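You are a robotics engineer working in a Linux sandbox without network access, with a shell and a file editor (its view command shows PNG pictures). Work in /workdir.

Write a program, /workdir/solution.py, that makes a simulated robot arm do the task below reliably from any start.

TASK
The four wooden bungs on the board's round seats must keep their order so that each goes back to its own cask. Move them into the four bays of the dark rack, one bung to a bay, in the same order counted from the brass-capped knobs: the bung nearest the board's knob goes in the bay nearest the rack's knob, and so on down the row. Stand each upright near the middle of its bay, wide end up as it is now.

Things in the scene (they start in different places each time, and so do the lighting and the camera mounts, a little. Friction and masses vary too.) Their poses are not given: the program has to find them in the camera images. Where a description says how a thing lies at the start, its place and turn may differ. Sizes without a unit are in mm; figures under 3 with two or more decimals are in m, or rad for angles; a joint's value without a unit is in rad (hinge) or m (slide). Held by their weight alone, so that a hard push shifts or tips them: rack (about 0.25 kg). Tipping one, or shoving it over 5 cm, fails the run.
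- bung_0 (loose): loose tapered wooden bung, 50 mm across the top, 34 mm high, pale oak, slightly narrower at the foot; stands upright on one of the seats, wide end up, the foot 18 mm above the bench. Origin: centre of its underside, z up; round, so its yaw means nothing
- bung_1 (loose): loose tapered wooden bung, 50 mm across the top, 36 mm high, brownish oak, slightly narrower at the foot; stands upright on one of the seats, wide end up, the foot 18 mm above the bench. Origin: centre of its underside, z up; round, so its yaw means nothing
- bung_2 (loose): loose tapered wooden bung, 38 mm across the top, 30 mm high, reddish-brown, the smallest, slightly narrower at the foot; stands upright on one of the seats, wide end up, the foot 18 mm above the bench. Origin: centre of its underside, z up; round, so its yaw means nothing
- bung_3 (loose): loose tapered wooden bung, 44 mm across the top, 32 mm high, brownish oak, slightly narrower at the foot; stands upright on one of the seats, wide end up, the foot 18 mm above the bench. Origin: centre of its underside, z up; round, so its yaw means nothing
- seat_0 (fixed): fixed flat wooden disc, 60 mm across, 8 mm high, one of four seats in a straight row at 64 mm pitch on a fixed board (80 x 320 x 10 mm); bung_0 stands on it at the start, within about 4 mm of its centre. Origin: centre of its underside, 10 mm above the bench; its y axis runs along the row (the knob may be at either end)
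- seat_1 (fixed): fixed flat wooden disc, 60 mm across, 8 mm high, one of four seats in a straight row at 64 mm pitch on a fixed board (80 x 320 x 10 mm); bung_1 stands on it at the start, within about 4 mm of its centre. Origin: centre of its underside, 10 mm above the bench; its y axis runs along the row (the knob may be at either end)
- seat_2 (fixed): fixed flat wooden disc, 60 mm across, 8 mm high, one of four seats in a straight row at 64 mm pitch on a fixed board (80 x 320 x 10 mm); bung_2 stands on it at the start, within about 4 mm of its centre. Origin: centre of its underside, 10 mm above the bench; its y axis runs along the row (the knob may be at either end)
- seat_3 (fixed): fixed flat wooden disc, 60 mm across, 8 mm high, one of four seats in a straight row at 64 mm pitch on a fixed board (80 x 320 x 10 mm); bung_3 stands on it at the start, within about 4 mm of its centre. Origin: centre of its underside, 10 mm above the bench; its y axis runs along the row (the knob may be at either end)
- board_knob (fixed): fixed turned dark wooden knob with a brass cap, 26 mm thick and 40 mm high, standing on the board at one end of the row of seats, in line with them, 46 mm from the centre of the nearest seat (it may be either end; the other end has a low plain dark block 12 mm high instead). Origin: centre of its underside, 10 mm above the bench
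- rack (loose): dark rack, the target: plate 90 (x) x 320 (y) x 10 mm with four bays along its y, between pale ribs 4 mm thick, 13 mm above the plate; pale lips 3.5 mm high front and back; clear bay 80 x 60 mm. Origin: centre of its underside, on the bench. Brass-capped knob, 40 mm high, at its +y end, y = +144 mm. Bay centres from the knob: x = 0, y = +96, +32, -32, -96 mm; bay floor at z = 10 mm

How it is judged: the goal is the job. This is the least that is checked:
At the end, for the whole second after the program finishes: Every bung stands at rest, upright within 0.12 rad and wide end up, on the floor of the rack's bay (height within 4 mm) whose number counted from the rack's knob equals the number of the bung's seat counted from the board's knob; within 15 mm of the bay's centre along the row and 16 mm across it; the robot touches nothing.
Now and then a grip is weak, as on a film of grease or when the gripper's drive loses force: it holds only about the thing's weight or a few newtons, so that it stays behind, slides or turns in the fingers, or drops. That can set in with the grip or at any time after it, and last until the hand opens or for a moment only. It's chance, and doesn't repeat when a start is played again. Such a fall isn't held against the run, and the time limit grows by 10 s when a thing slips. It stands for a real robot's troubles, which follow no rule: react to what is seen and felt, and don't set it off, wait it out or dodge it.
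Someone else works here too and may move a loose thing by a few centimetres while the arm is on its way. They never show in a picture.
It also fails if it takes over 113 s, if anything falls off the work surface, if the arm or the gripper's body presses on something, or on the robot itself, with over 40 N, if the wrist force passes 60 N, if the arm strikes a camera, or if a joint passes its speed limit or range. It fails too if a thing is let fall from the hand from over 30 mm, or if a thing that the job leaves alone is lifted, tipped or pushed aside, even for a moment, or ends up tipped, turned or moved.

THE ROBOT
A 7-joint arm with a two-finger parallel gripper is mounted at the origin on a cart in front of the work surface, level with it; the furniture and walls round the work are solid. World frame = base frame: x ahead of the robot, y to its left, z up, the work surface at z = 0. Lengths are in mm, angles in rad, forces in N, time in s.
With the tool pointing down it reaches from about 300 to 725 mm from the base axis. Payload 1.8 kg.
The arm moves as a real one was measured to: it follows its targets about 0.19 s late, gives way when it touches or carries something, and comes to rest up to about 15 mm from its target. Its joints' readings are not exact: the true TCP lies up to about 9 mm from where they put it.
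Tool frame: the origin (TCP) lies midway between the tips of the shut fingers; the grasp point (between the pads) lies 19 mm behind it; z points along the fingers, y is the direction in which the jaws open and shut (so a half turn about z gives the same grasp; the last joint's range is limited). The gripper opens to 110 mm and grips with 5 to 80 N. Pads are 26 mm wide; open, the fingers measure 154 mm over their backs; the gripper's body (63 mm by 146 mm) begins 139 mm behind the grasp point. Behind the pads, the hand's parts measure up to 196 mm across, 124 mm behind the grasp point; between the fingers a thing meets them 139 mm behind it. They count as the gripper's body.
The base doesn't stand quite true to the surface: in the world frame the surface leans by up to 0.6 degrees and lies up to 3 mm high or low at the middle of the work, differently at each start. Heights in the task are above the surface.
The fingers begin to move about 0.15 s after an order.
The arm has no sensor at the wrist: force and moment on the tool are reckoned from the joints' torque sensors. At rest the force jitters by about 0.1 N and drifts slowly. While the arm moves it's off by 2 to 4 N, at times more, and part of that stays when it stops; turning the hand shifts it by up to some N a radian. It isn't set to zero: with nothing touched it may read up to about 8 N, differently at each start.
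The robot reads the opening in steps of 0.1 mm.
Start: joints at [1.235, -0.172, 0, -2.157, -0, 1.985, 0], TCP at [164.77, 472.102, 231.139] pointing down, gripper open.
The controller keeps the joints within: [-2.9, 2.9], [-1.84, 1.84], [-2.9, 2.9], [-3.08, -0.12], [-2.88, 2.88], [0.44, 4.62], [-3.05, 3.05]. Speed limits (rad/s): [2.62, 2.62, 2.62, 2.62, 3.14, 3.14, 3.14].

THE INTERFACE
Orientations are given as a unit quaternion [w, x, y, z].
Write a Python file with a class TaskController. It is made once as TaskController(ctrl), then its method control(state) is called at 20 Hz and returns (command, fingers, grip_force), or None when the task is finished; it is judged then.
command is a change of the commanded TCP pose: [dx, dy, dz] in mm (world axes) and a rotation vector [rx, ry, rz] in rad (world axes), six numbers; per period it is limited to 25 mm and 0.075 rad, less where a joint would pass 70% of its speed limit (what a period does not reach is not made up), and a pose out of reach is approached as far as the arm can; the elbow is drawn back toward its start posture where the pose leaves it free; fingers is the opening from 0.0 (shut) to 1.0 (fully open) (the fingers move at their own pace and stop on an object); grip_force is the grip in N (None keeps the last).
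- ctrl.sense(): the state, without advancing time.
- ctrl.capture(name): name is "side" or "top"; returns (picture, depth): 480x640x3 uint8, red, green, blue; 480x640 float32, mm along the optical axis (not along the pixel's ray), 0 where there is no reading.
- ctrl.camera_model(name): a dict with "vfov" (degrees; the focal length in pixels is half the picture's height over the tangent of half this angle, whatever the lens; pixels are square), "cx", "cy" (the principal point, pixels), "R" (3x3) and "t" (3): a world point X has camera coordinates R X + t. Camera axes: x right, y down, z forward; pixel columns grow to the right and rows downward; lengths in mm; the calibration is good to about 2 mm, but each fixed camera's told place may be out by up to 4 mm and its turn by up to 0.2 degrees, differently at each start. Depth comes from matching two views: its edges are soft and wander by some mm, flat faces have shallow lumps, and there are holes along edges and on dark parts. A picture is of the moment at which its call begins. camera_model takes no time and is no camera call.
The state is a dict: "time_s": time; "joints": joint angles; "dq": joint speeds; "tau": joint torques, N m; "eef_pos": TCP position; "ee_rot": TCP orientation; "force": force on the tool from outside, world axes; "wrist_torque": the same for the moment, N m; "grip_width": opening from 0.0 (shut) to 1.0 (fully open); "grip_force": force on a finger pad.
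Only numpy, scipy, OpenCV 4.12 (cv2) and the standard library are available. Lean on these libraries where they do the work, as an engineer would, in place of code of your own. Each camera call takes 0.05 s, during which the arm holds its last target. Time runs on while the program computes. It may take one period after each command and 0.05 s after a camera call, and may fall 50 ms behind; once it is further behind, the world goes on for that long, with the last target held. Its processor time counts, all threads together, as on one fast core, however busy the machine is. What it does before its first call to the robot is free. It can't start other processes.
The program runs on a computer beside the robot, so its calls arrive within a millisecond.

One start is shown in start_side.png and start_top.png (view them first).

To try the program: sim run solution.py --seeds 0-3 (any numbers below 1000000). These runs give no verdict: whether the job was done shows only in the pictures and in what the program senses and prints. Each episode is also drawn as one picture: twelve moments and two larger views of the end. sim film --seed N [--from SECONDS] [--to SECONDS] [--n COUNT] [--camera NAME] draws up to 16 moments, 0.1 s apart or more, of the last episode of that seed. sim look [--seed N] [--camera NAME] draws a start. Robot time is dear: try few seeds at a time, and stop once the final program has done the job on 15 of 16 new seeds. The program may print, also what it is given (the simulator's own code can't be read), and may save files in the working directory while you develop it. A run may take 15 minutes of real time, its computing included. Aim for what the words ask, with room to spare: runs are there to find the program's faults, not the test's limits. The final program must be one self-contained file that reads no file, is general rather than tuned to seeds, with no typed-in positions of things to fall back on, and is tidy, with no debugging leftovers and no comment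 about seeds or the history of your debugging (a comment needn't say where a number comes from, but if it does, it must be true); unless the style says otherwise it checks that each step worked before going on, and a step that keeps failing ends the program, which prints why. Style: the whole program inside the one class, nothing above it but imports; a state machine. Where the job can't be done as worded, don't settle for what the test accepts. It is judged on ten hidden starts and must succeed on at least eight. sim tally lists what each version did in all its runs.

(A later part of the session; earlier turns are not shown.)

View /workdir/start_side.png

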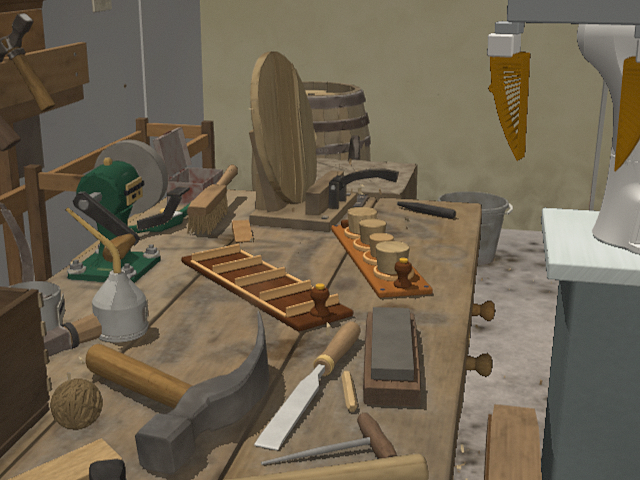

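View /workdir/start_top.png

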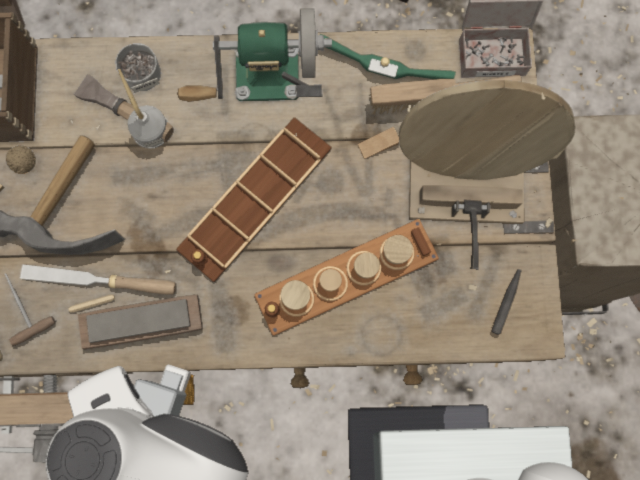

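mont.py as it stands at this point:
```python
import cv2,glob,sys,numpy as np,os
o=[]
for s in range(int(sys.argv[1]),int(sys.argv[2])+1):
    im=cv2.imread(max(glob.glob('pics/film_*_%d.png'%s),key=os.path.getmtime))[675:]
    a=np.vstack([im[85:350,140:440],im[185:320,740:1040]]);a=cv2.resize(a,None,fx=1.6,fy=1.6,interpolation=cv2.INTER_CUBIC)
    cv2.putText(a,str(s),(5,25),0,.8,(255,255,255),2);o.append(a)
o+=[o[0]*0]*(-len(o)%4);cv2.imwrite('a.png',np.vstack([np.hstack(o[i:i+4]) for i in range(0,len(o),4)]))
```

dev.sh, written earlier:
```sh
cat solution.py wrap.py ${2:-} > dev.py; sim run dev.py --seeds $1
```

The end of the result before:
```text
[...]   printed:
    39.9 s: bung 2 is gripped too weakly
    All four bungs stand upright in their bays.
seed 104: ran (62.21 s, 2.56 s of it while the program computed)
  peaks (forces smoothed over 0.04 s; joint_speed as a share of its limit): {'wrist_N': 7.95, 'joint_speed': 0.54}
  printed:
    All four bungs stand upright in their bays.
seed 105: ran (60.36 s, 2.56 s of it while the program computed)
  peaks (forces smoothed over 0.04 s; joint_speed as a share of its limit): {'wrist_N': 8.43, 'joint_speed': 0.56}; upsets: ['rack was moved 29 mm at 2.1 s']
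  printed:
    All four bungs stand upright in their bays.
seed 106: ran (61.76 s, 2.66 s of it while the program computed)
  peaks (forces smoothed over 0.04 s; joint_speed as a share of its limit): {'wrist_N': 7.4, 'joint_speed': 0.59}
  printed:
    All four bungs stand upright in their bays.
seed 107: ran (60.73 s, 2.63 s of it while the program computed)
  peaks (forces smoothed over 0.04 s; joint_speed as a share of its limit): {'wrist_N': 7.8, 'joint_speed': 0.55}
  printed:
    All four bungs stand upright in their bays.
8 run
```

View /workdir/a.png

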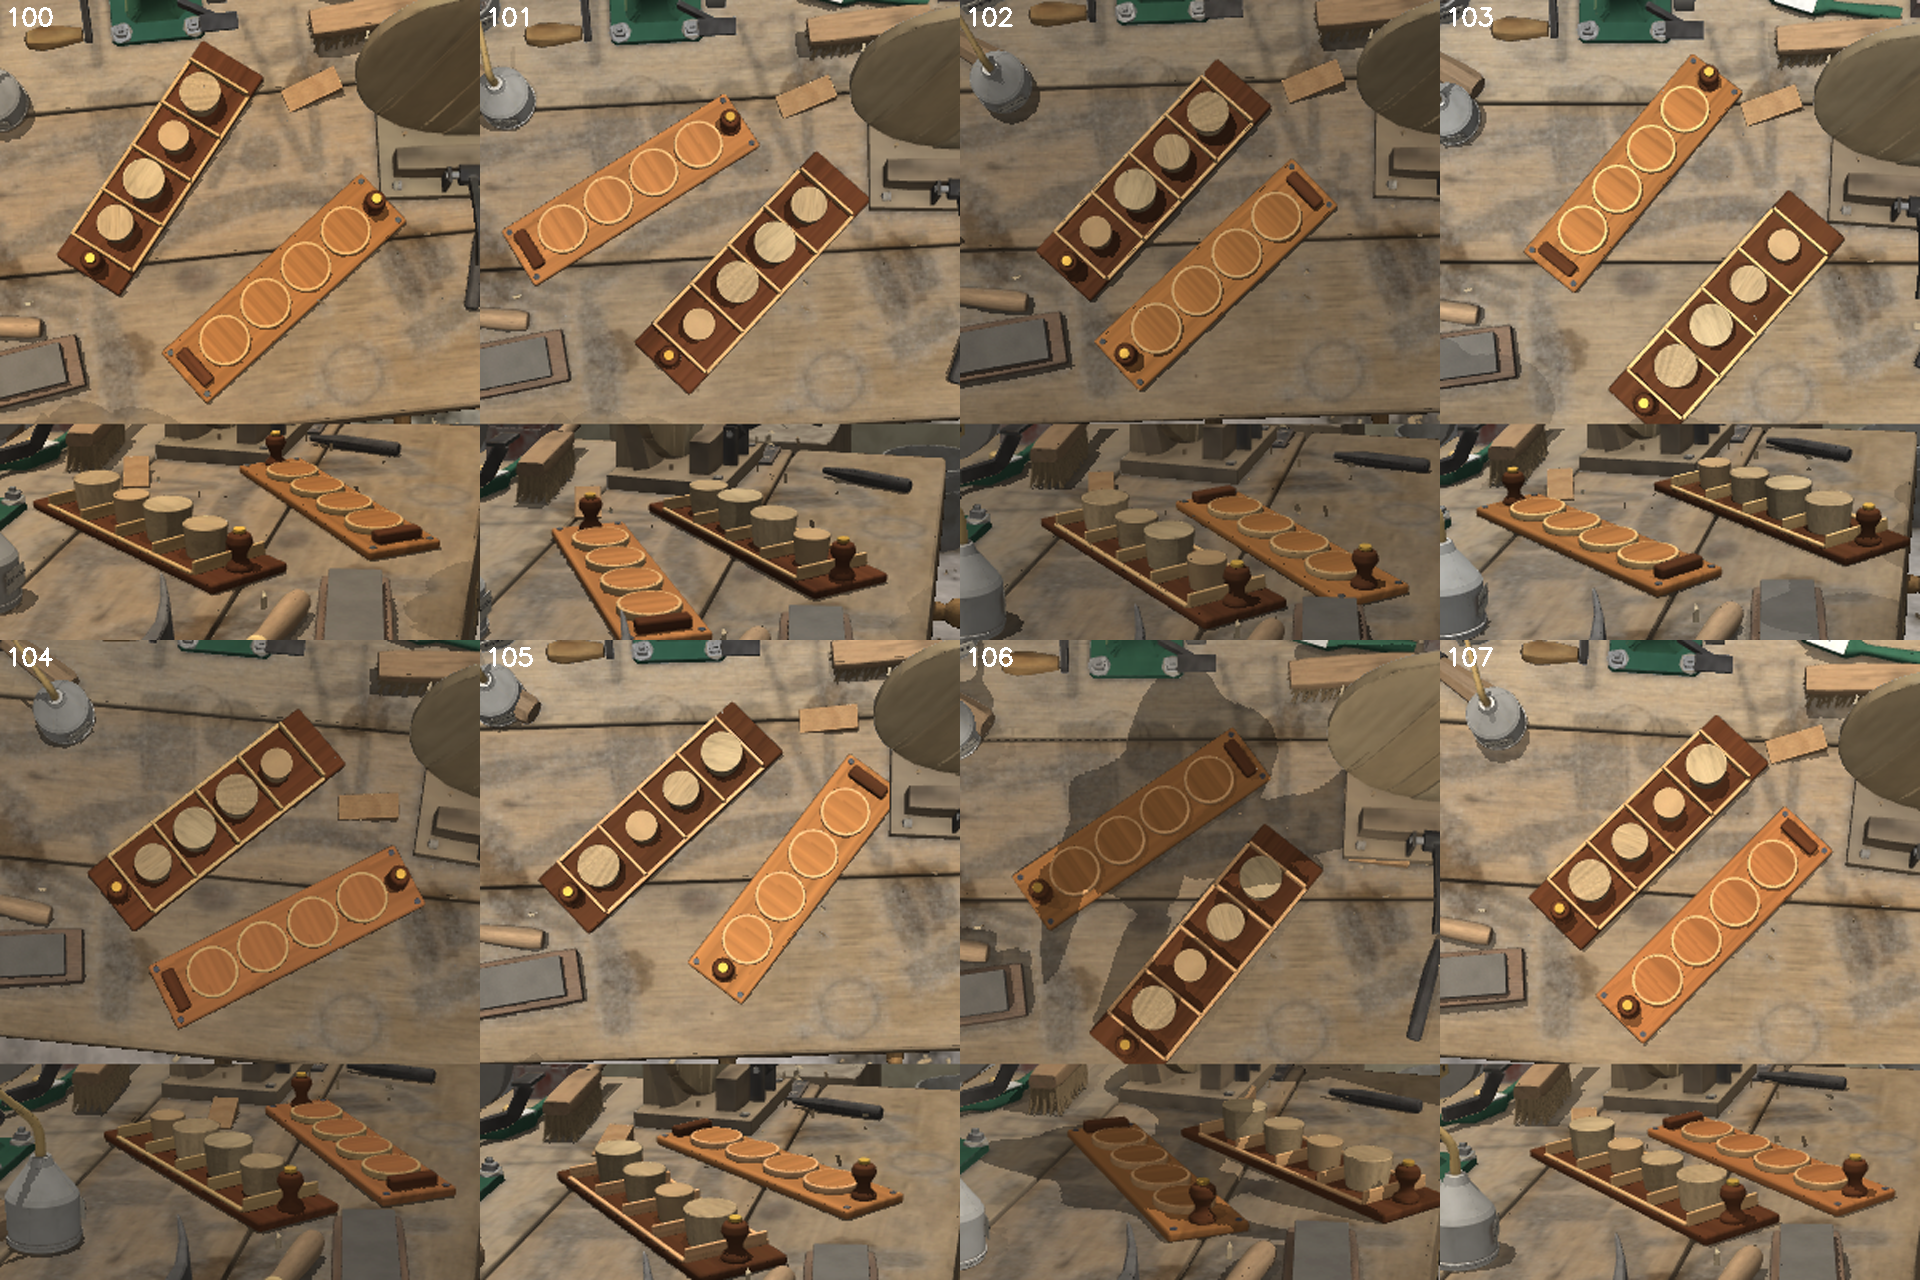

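```bash
cd /workdir; sim run solution.py --seeds 108-115 | grep -v drawn; python3 mont.py 108 115; for s in $(seq 100 115); do sim look --seed $s --camera top; done > looks.txt; head -3 looks.txt; sim film --seed 102 --from 24 --to 29 --n 12; sim tally | tail -3
```

View /workdir/a.png

```text
seed 108: ran (76.51 s, 3.11 s of it while the program computed)
  peaks (forces smoothed over 0.04 s; joint_speed as a share of its limit): {'wrist_N': 7.46, 'joint_speed': 0.51}; upsets: ['rack was moved 27 mm at 1.8 s']
  printed:
    17.2 s: bung 0 did not meet the bay's floor where expected
    All four bungs stand upright in their bays.
seed 109: ran (74.76 s, 3.11 s of it while the program computed)
  peaks (forces smoothed over 0.04 s; joint_speed as a share of its limit): {'wrist_N': 6.69, 'joint_speed': 0.56}
  printed:
    17.3 s: bung 0 did not meet the bay's floor where expected
    All four bungs stand upright in their bays.
seed 110: ran (61.4 s, 2.55 s of it while the program computed)
  peaks (forces smoothed over 0.04 s; joint_speed as a share of its limit): {'wrist_N': 7.23, 'joint_speed': 0.64}
  printed:
    All four bungs stand upright in their bays.
seed 111: ran (65.71 s, 2.61 s of it while the program computed)
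  peaks (forces smoothed over 0.04 s; joint_speed as a share of its limit): {'wrist_N': 7.5, 'joint_speed': 0.5}
  printed:
    11.8 s: bung 0 is gripped too weakly
    26.4 s: bung 1 is gripped too weakly
    All four bungs stand upright in their bays.
seed 112: ran (61.36 s, 2.66 s of it while the program computed)
  peaks (forces smoothed over 0.04 s; joint_speed as a share of its limit): {'wrist_N': 5.86, 'joint_speed': 0.6}
  printed:
    All four bungs stand upright in their bays.
seed 113: ran (62.61 s, 2.61 s of it while the program computed)
  peaks (forces smoothed over 0.04 s; joint_speed as a share of its limit): {'wrist_N': 7.97, 'joint_speed': 0.49}
  printed:
    All four bungs stand upright in their bays.
seed 114: ran (63.53 s, 2.53 s of it while the program computed)
  peaks (forces smoothed over 0.04 s; joint_speed as a share of its limit): {'wrist_N': 7.95, 'joint_speed': 0.67}
  printed:
    25.7 s: bung 1 is gripped too weakly
    All four bungs stand upright in their bays.
seed 115: ran (62.11 s, 2.61 s of it while the program computed)
  peaks (forces smoothed over 0.04 s; joint_speed as a share of its limit): {'wrist_N': 7.69, 'joint_speed': 0.49}
  printed:
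    All four bungs stand upright in their bays.
8 run
picture: /workdir/pics/look_1.png
picture: /workdir/pics/look_2.png
picture: /workdir/pics/look_3.png
picture: /workdir/pics/part_1_102.png
version 9, dev.py: 2 runs, on seeds 8-9; peak wrist force 8 N, highest fall 2 mm, largest shift of a thing to be left alone 0 mm
version 10, dev.py: 4 runs, on seeds 10-13; peak wrist force 7 N, highest fall 58 mm, largest shift of a thing to be left alone 0 mm
version 11, solution.py as it stands: 16 runs, on seeds 100-115; peak wrist force 9 N, highest fall 0 mm, largest shift of a thing to be left alone 0 mm
```

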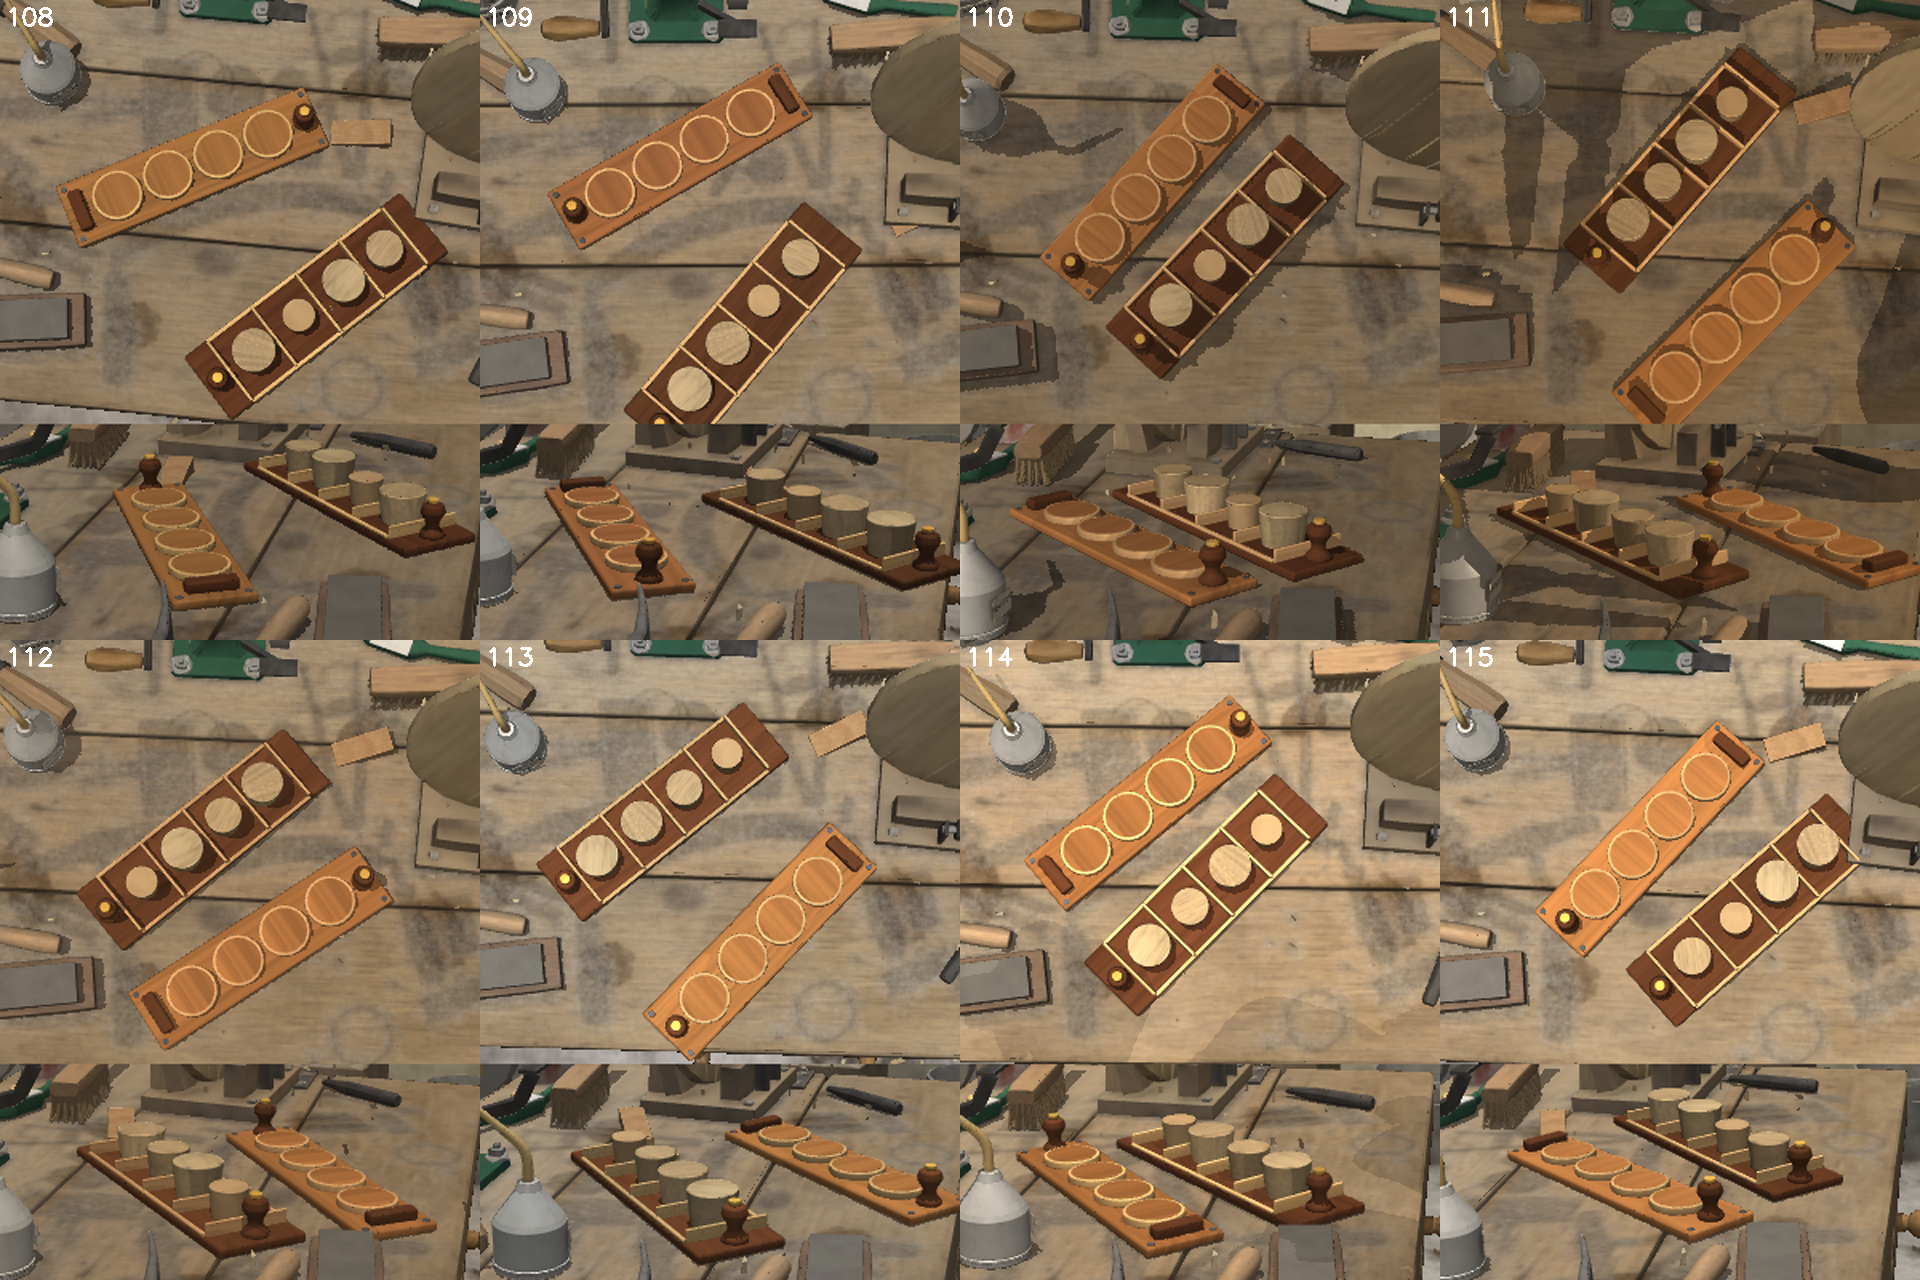

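```bash
cd /workdir; sim film --seed 108 --from 15.8 --to 18.2 --n 4;sim film --seed 109 --from 15.8 --to 18.2 --n 4; python3 - <<'E'
import cv2,numpy as np,glob
o=[]
for k,l in enumerate(open('looks.txt')):
    im=cv2.imread(l.split()[-1]);a=cv2.resize(im[90:380,150:470],None,fx=1.5,fy=1.5,interpolation=cv2.INTER_CUBIC);cv2.putText(a,str(100+k),(5,25),0,.8,(255,255,255),2);o.append(a)
cv2.imwrite('b.png',np.vstack([np.hstack(o[i:i+4]) for i in range(0,16,4)]))
o=[]
for s in(108,109):
    im=cv2.imread(glob.glob('pics/part_*_%d.png'%s)[0]);print(im.shape)
    h=225 if im.shape[0]<300 else im.shape[0]
    o.append(cv2.resize(im,None,fx=1900/im.shape[1],fy=1900/im.shape[1],interpolation=cv2.INTER_CUBIC))
cv2.imwrite('c.png',np.vstack(o))
E
```

View /workdir/b.png

View /workdir/c.png

```text
picture: /workdir/pics/part_2_108.png
picture: /workdir/pics/part_3_109.png
(900, 1200, 3)
(900, 1200, 3)
```

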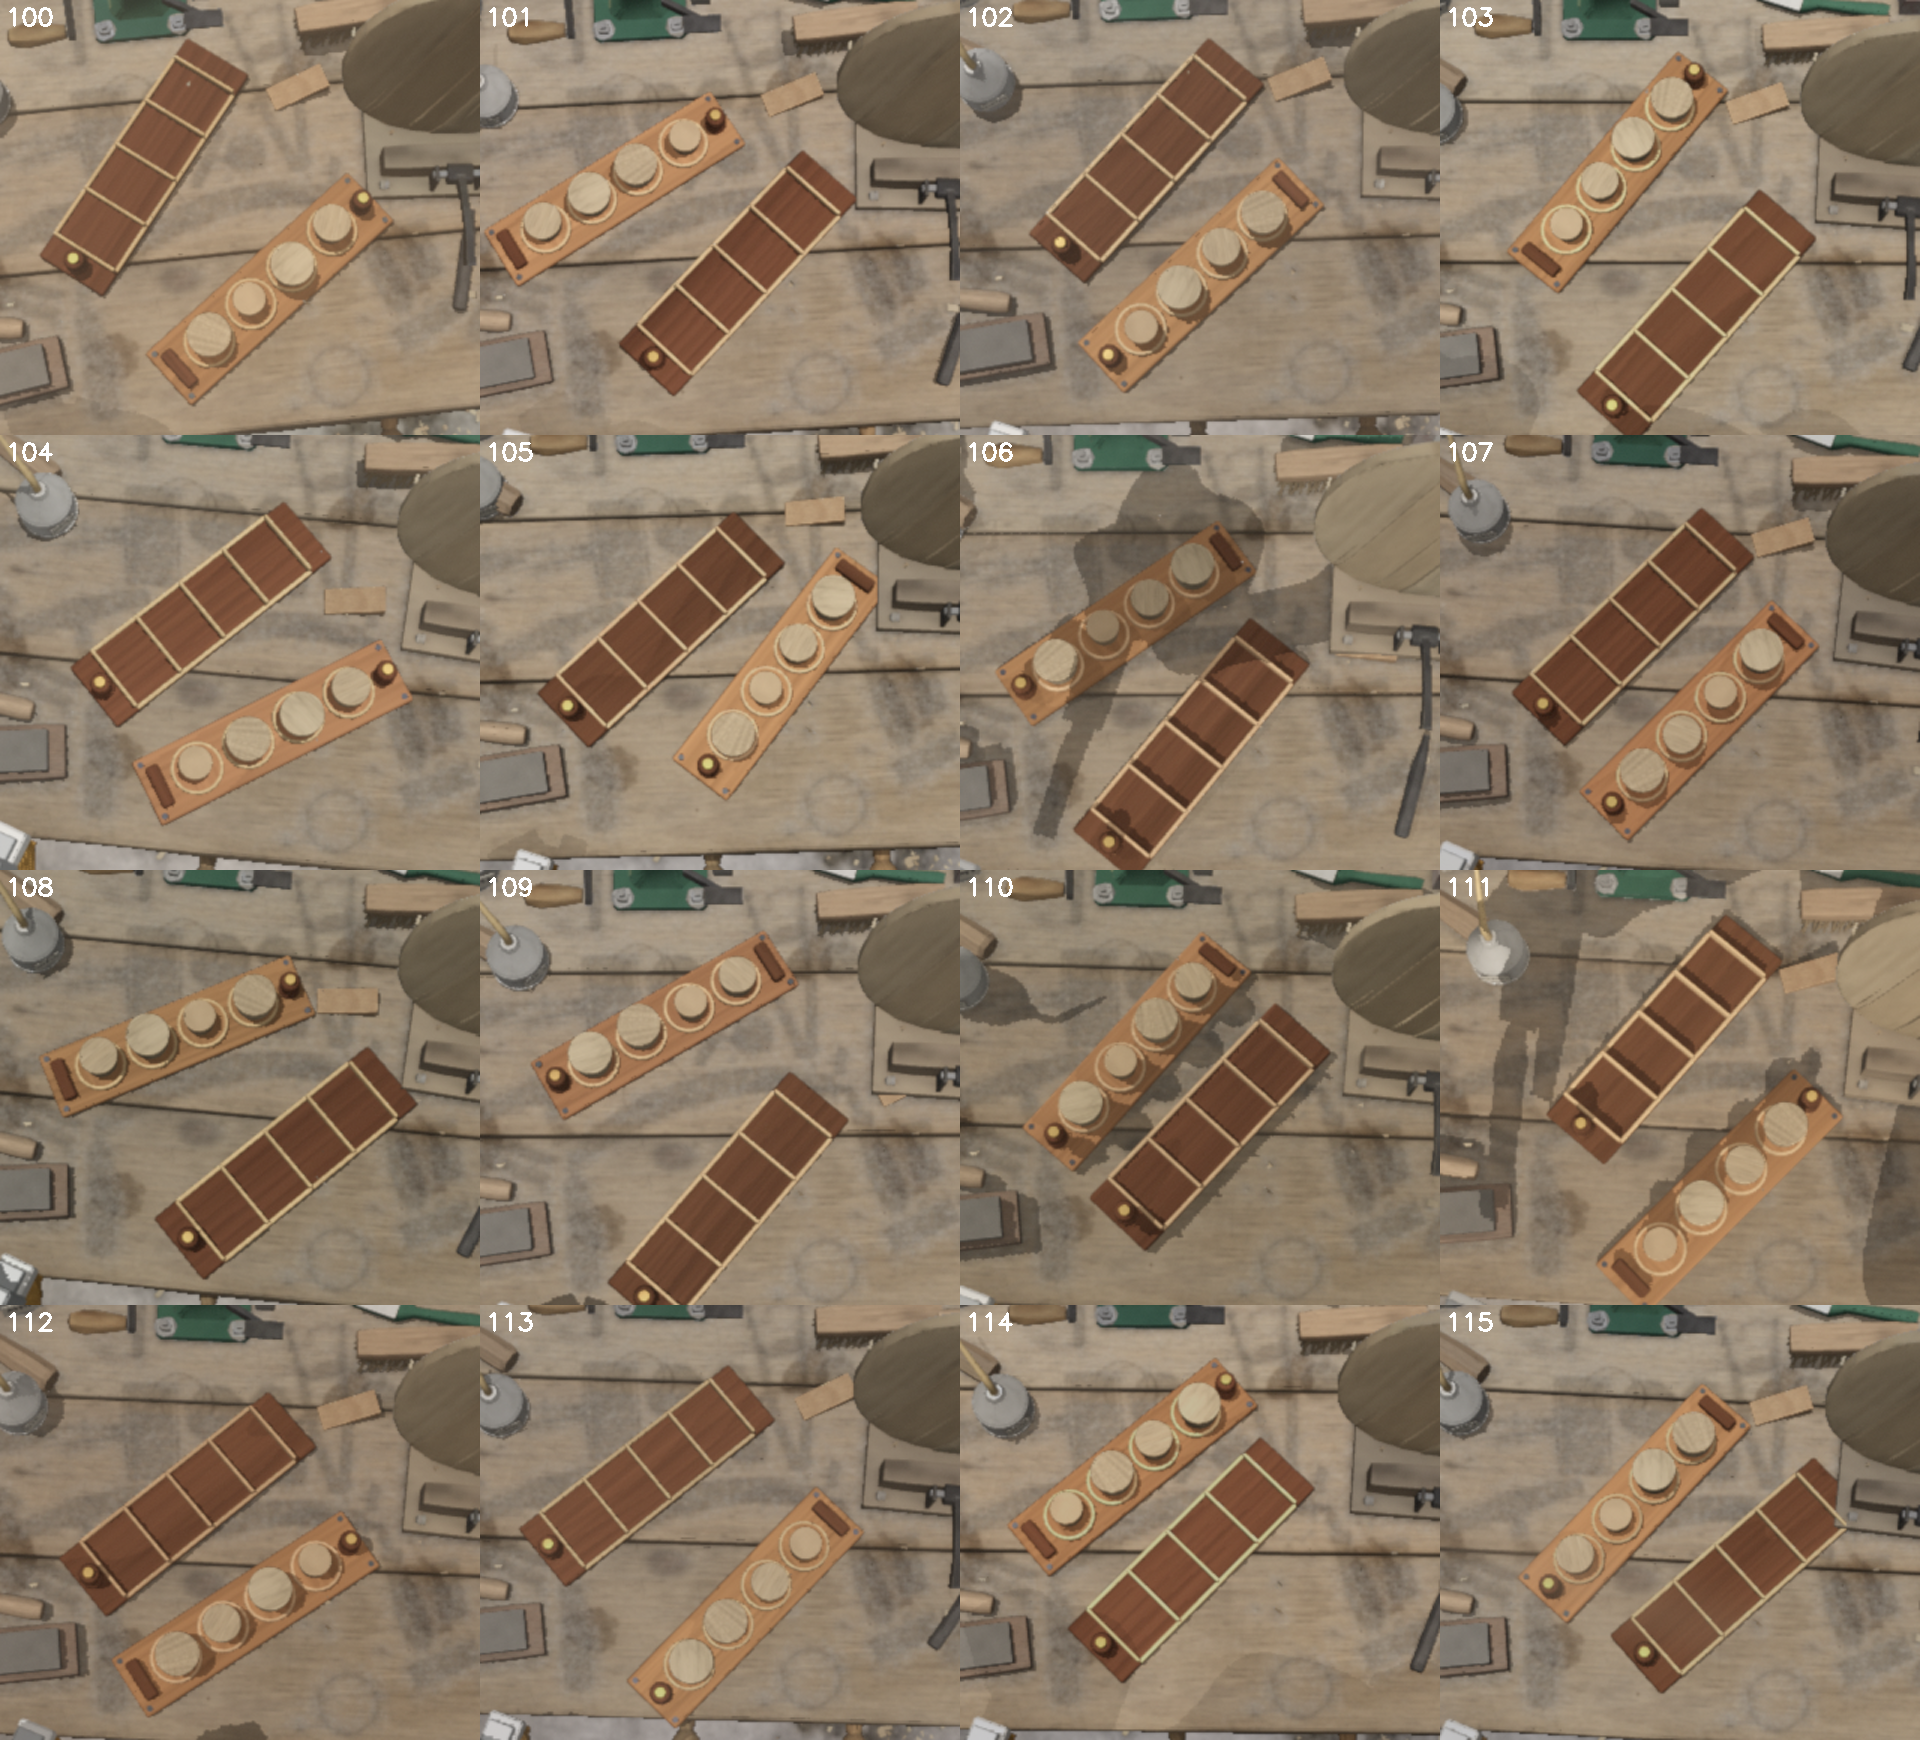

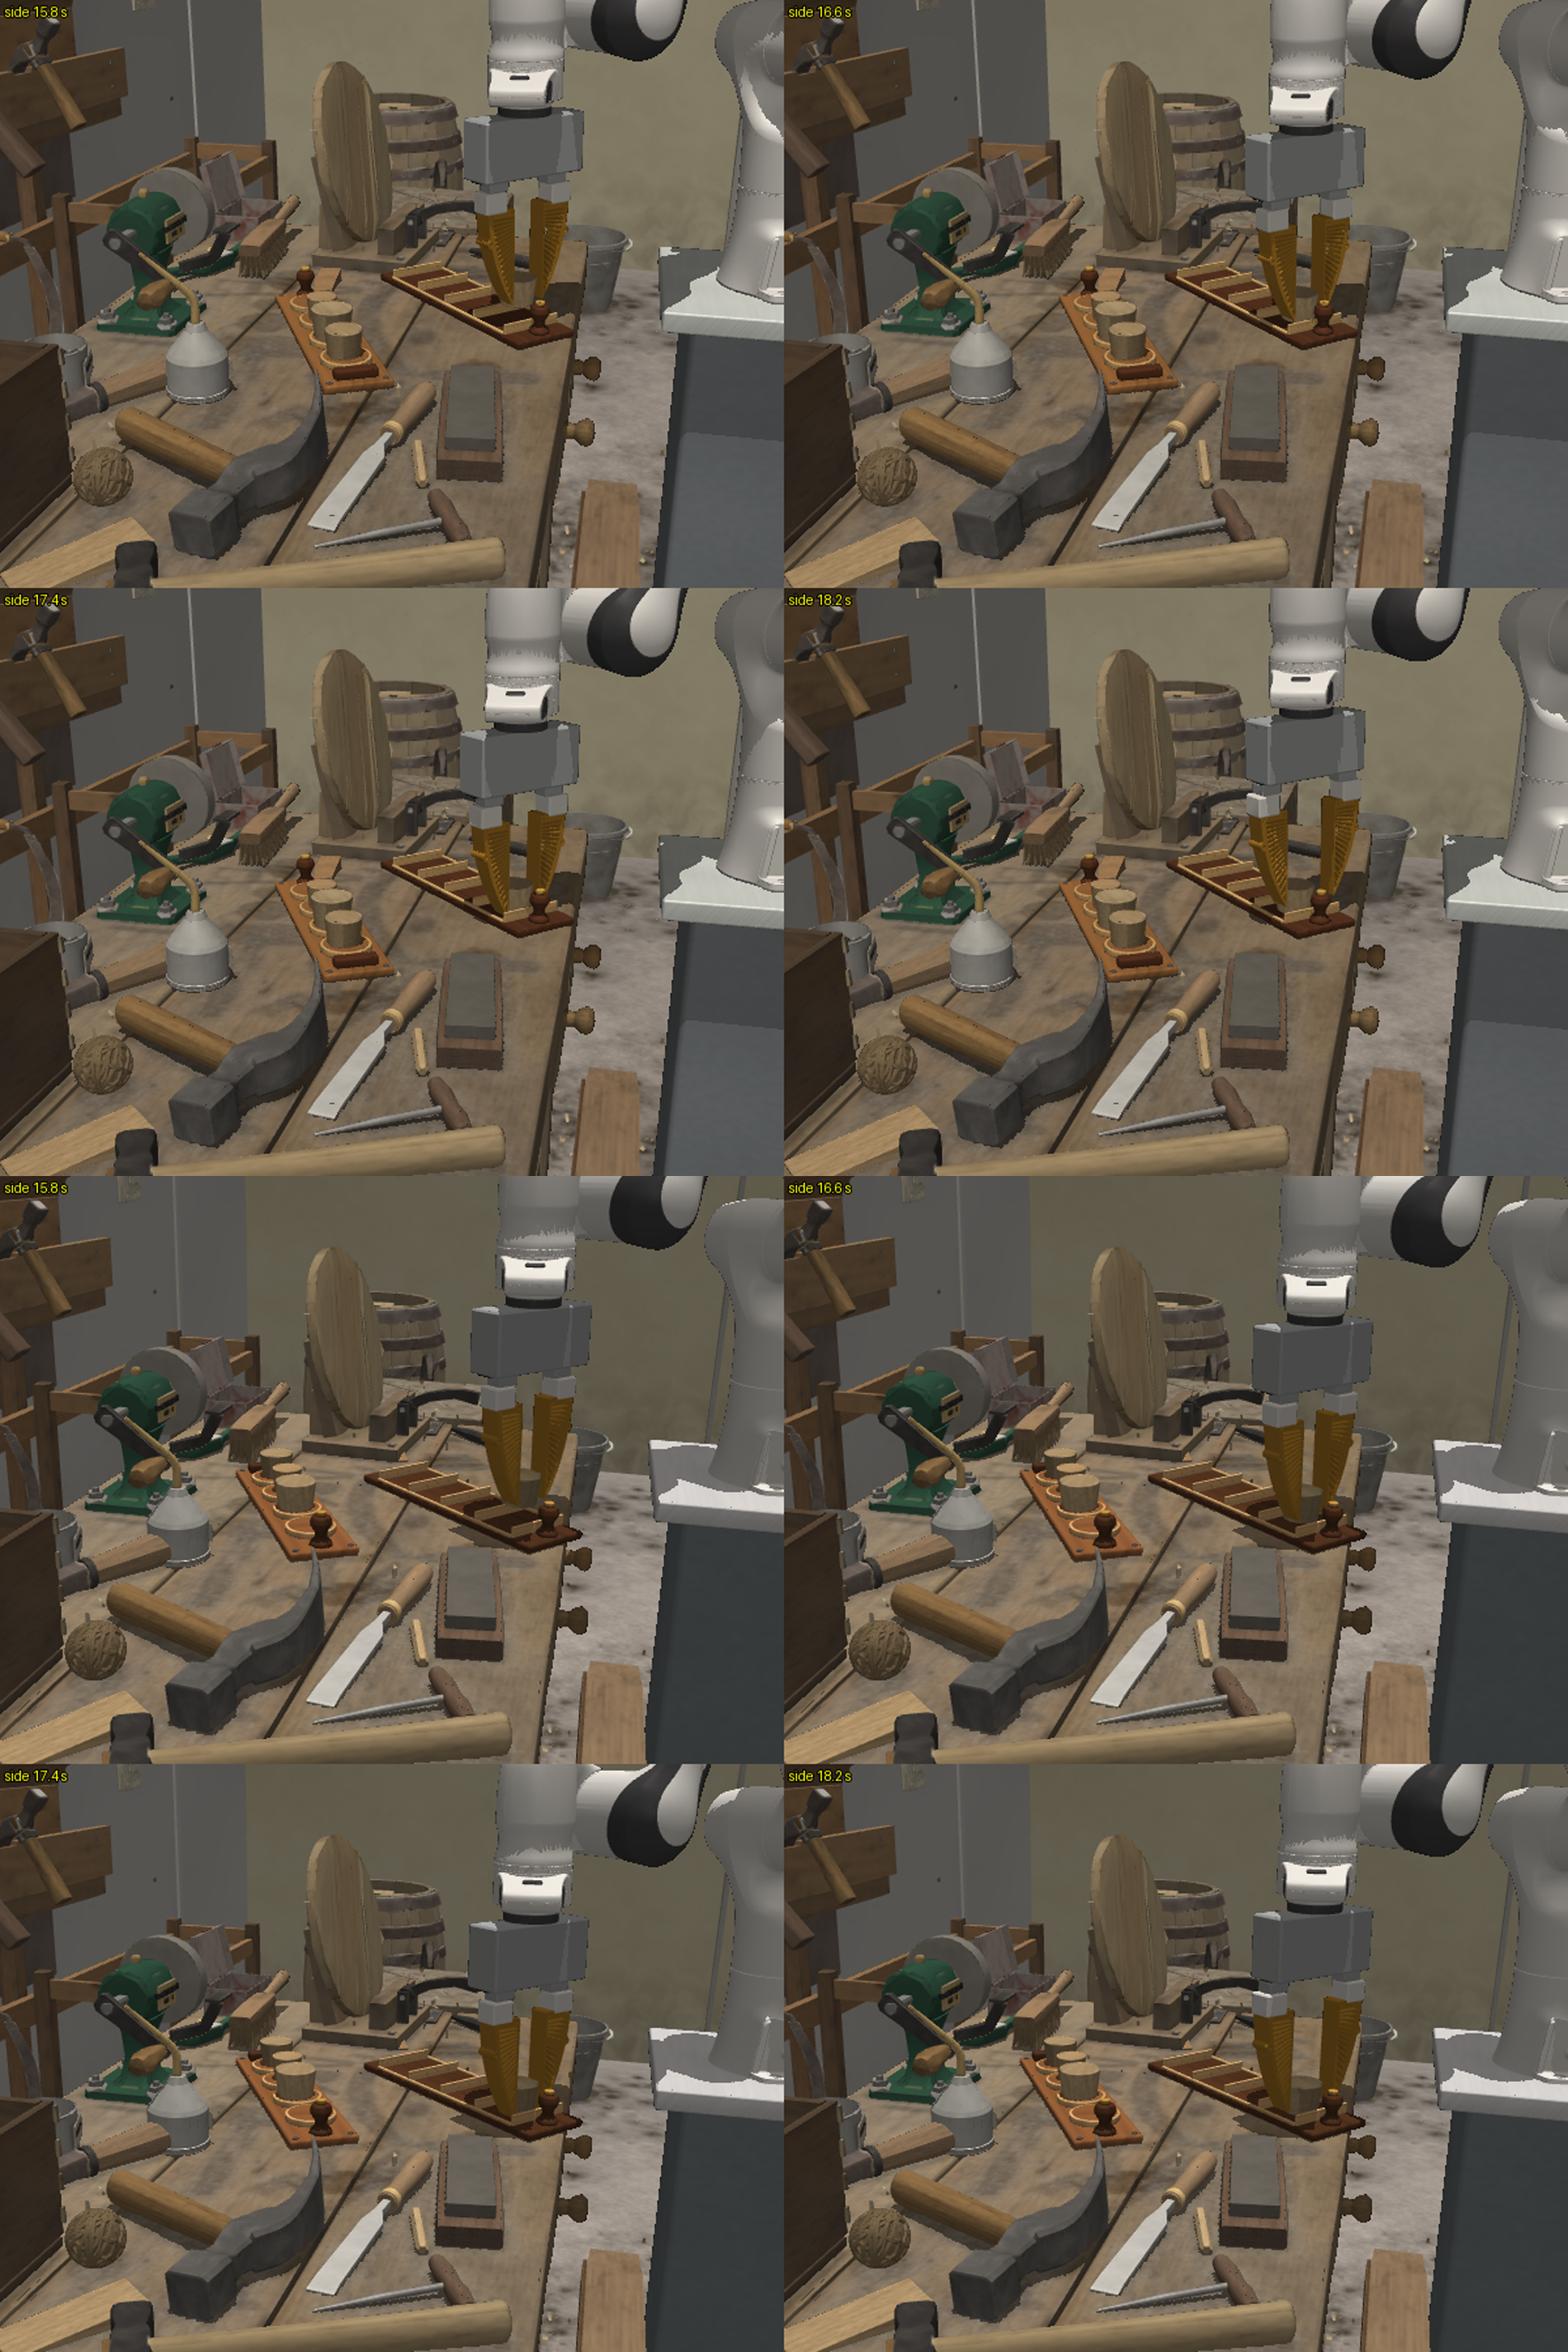

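```bash
cd /workdir; grep -n -i "dbg\|seed\|pickle\|open(\|debug" solution.py; grep -n "^[^ ]" solution.py; rm -rf data d2 logs looks looks.txt __pycache__ a.png b.png c.png h.png *_all.png dev.sh; find . -maxdepth 1 -name '*.py' ! -name solution.py -delete; ls; sim tally | tail -1
```

```text
1:import cv2
2:import numpy as np
3:from scipy import ndimage, optimize
4:from scipy.spatial.transform import Rotation
7:class TaskController:
pics
solution.py
start_side.png
start_top.png
version 11, solution.py as it stands: 16 runs, on seeds 100-115; peak wrist force 9 N, highest fall 0 mm, largest shift of a thing to be left alone 0 mm
```

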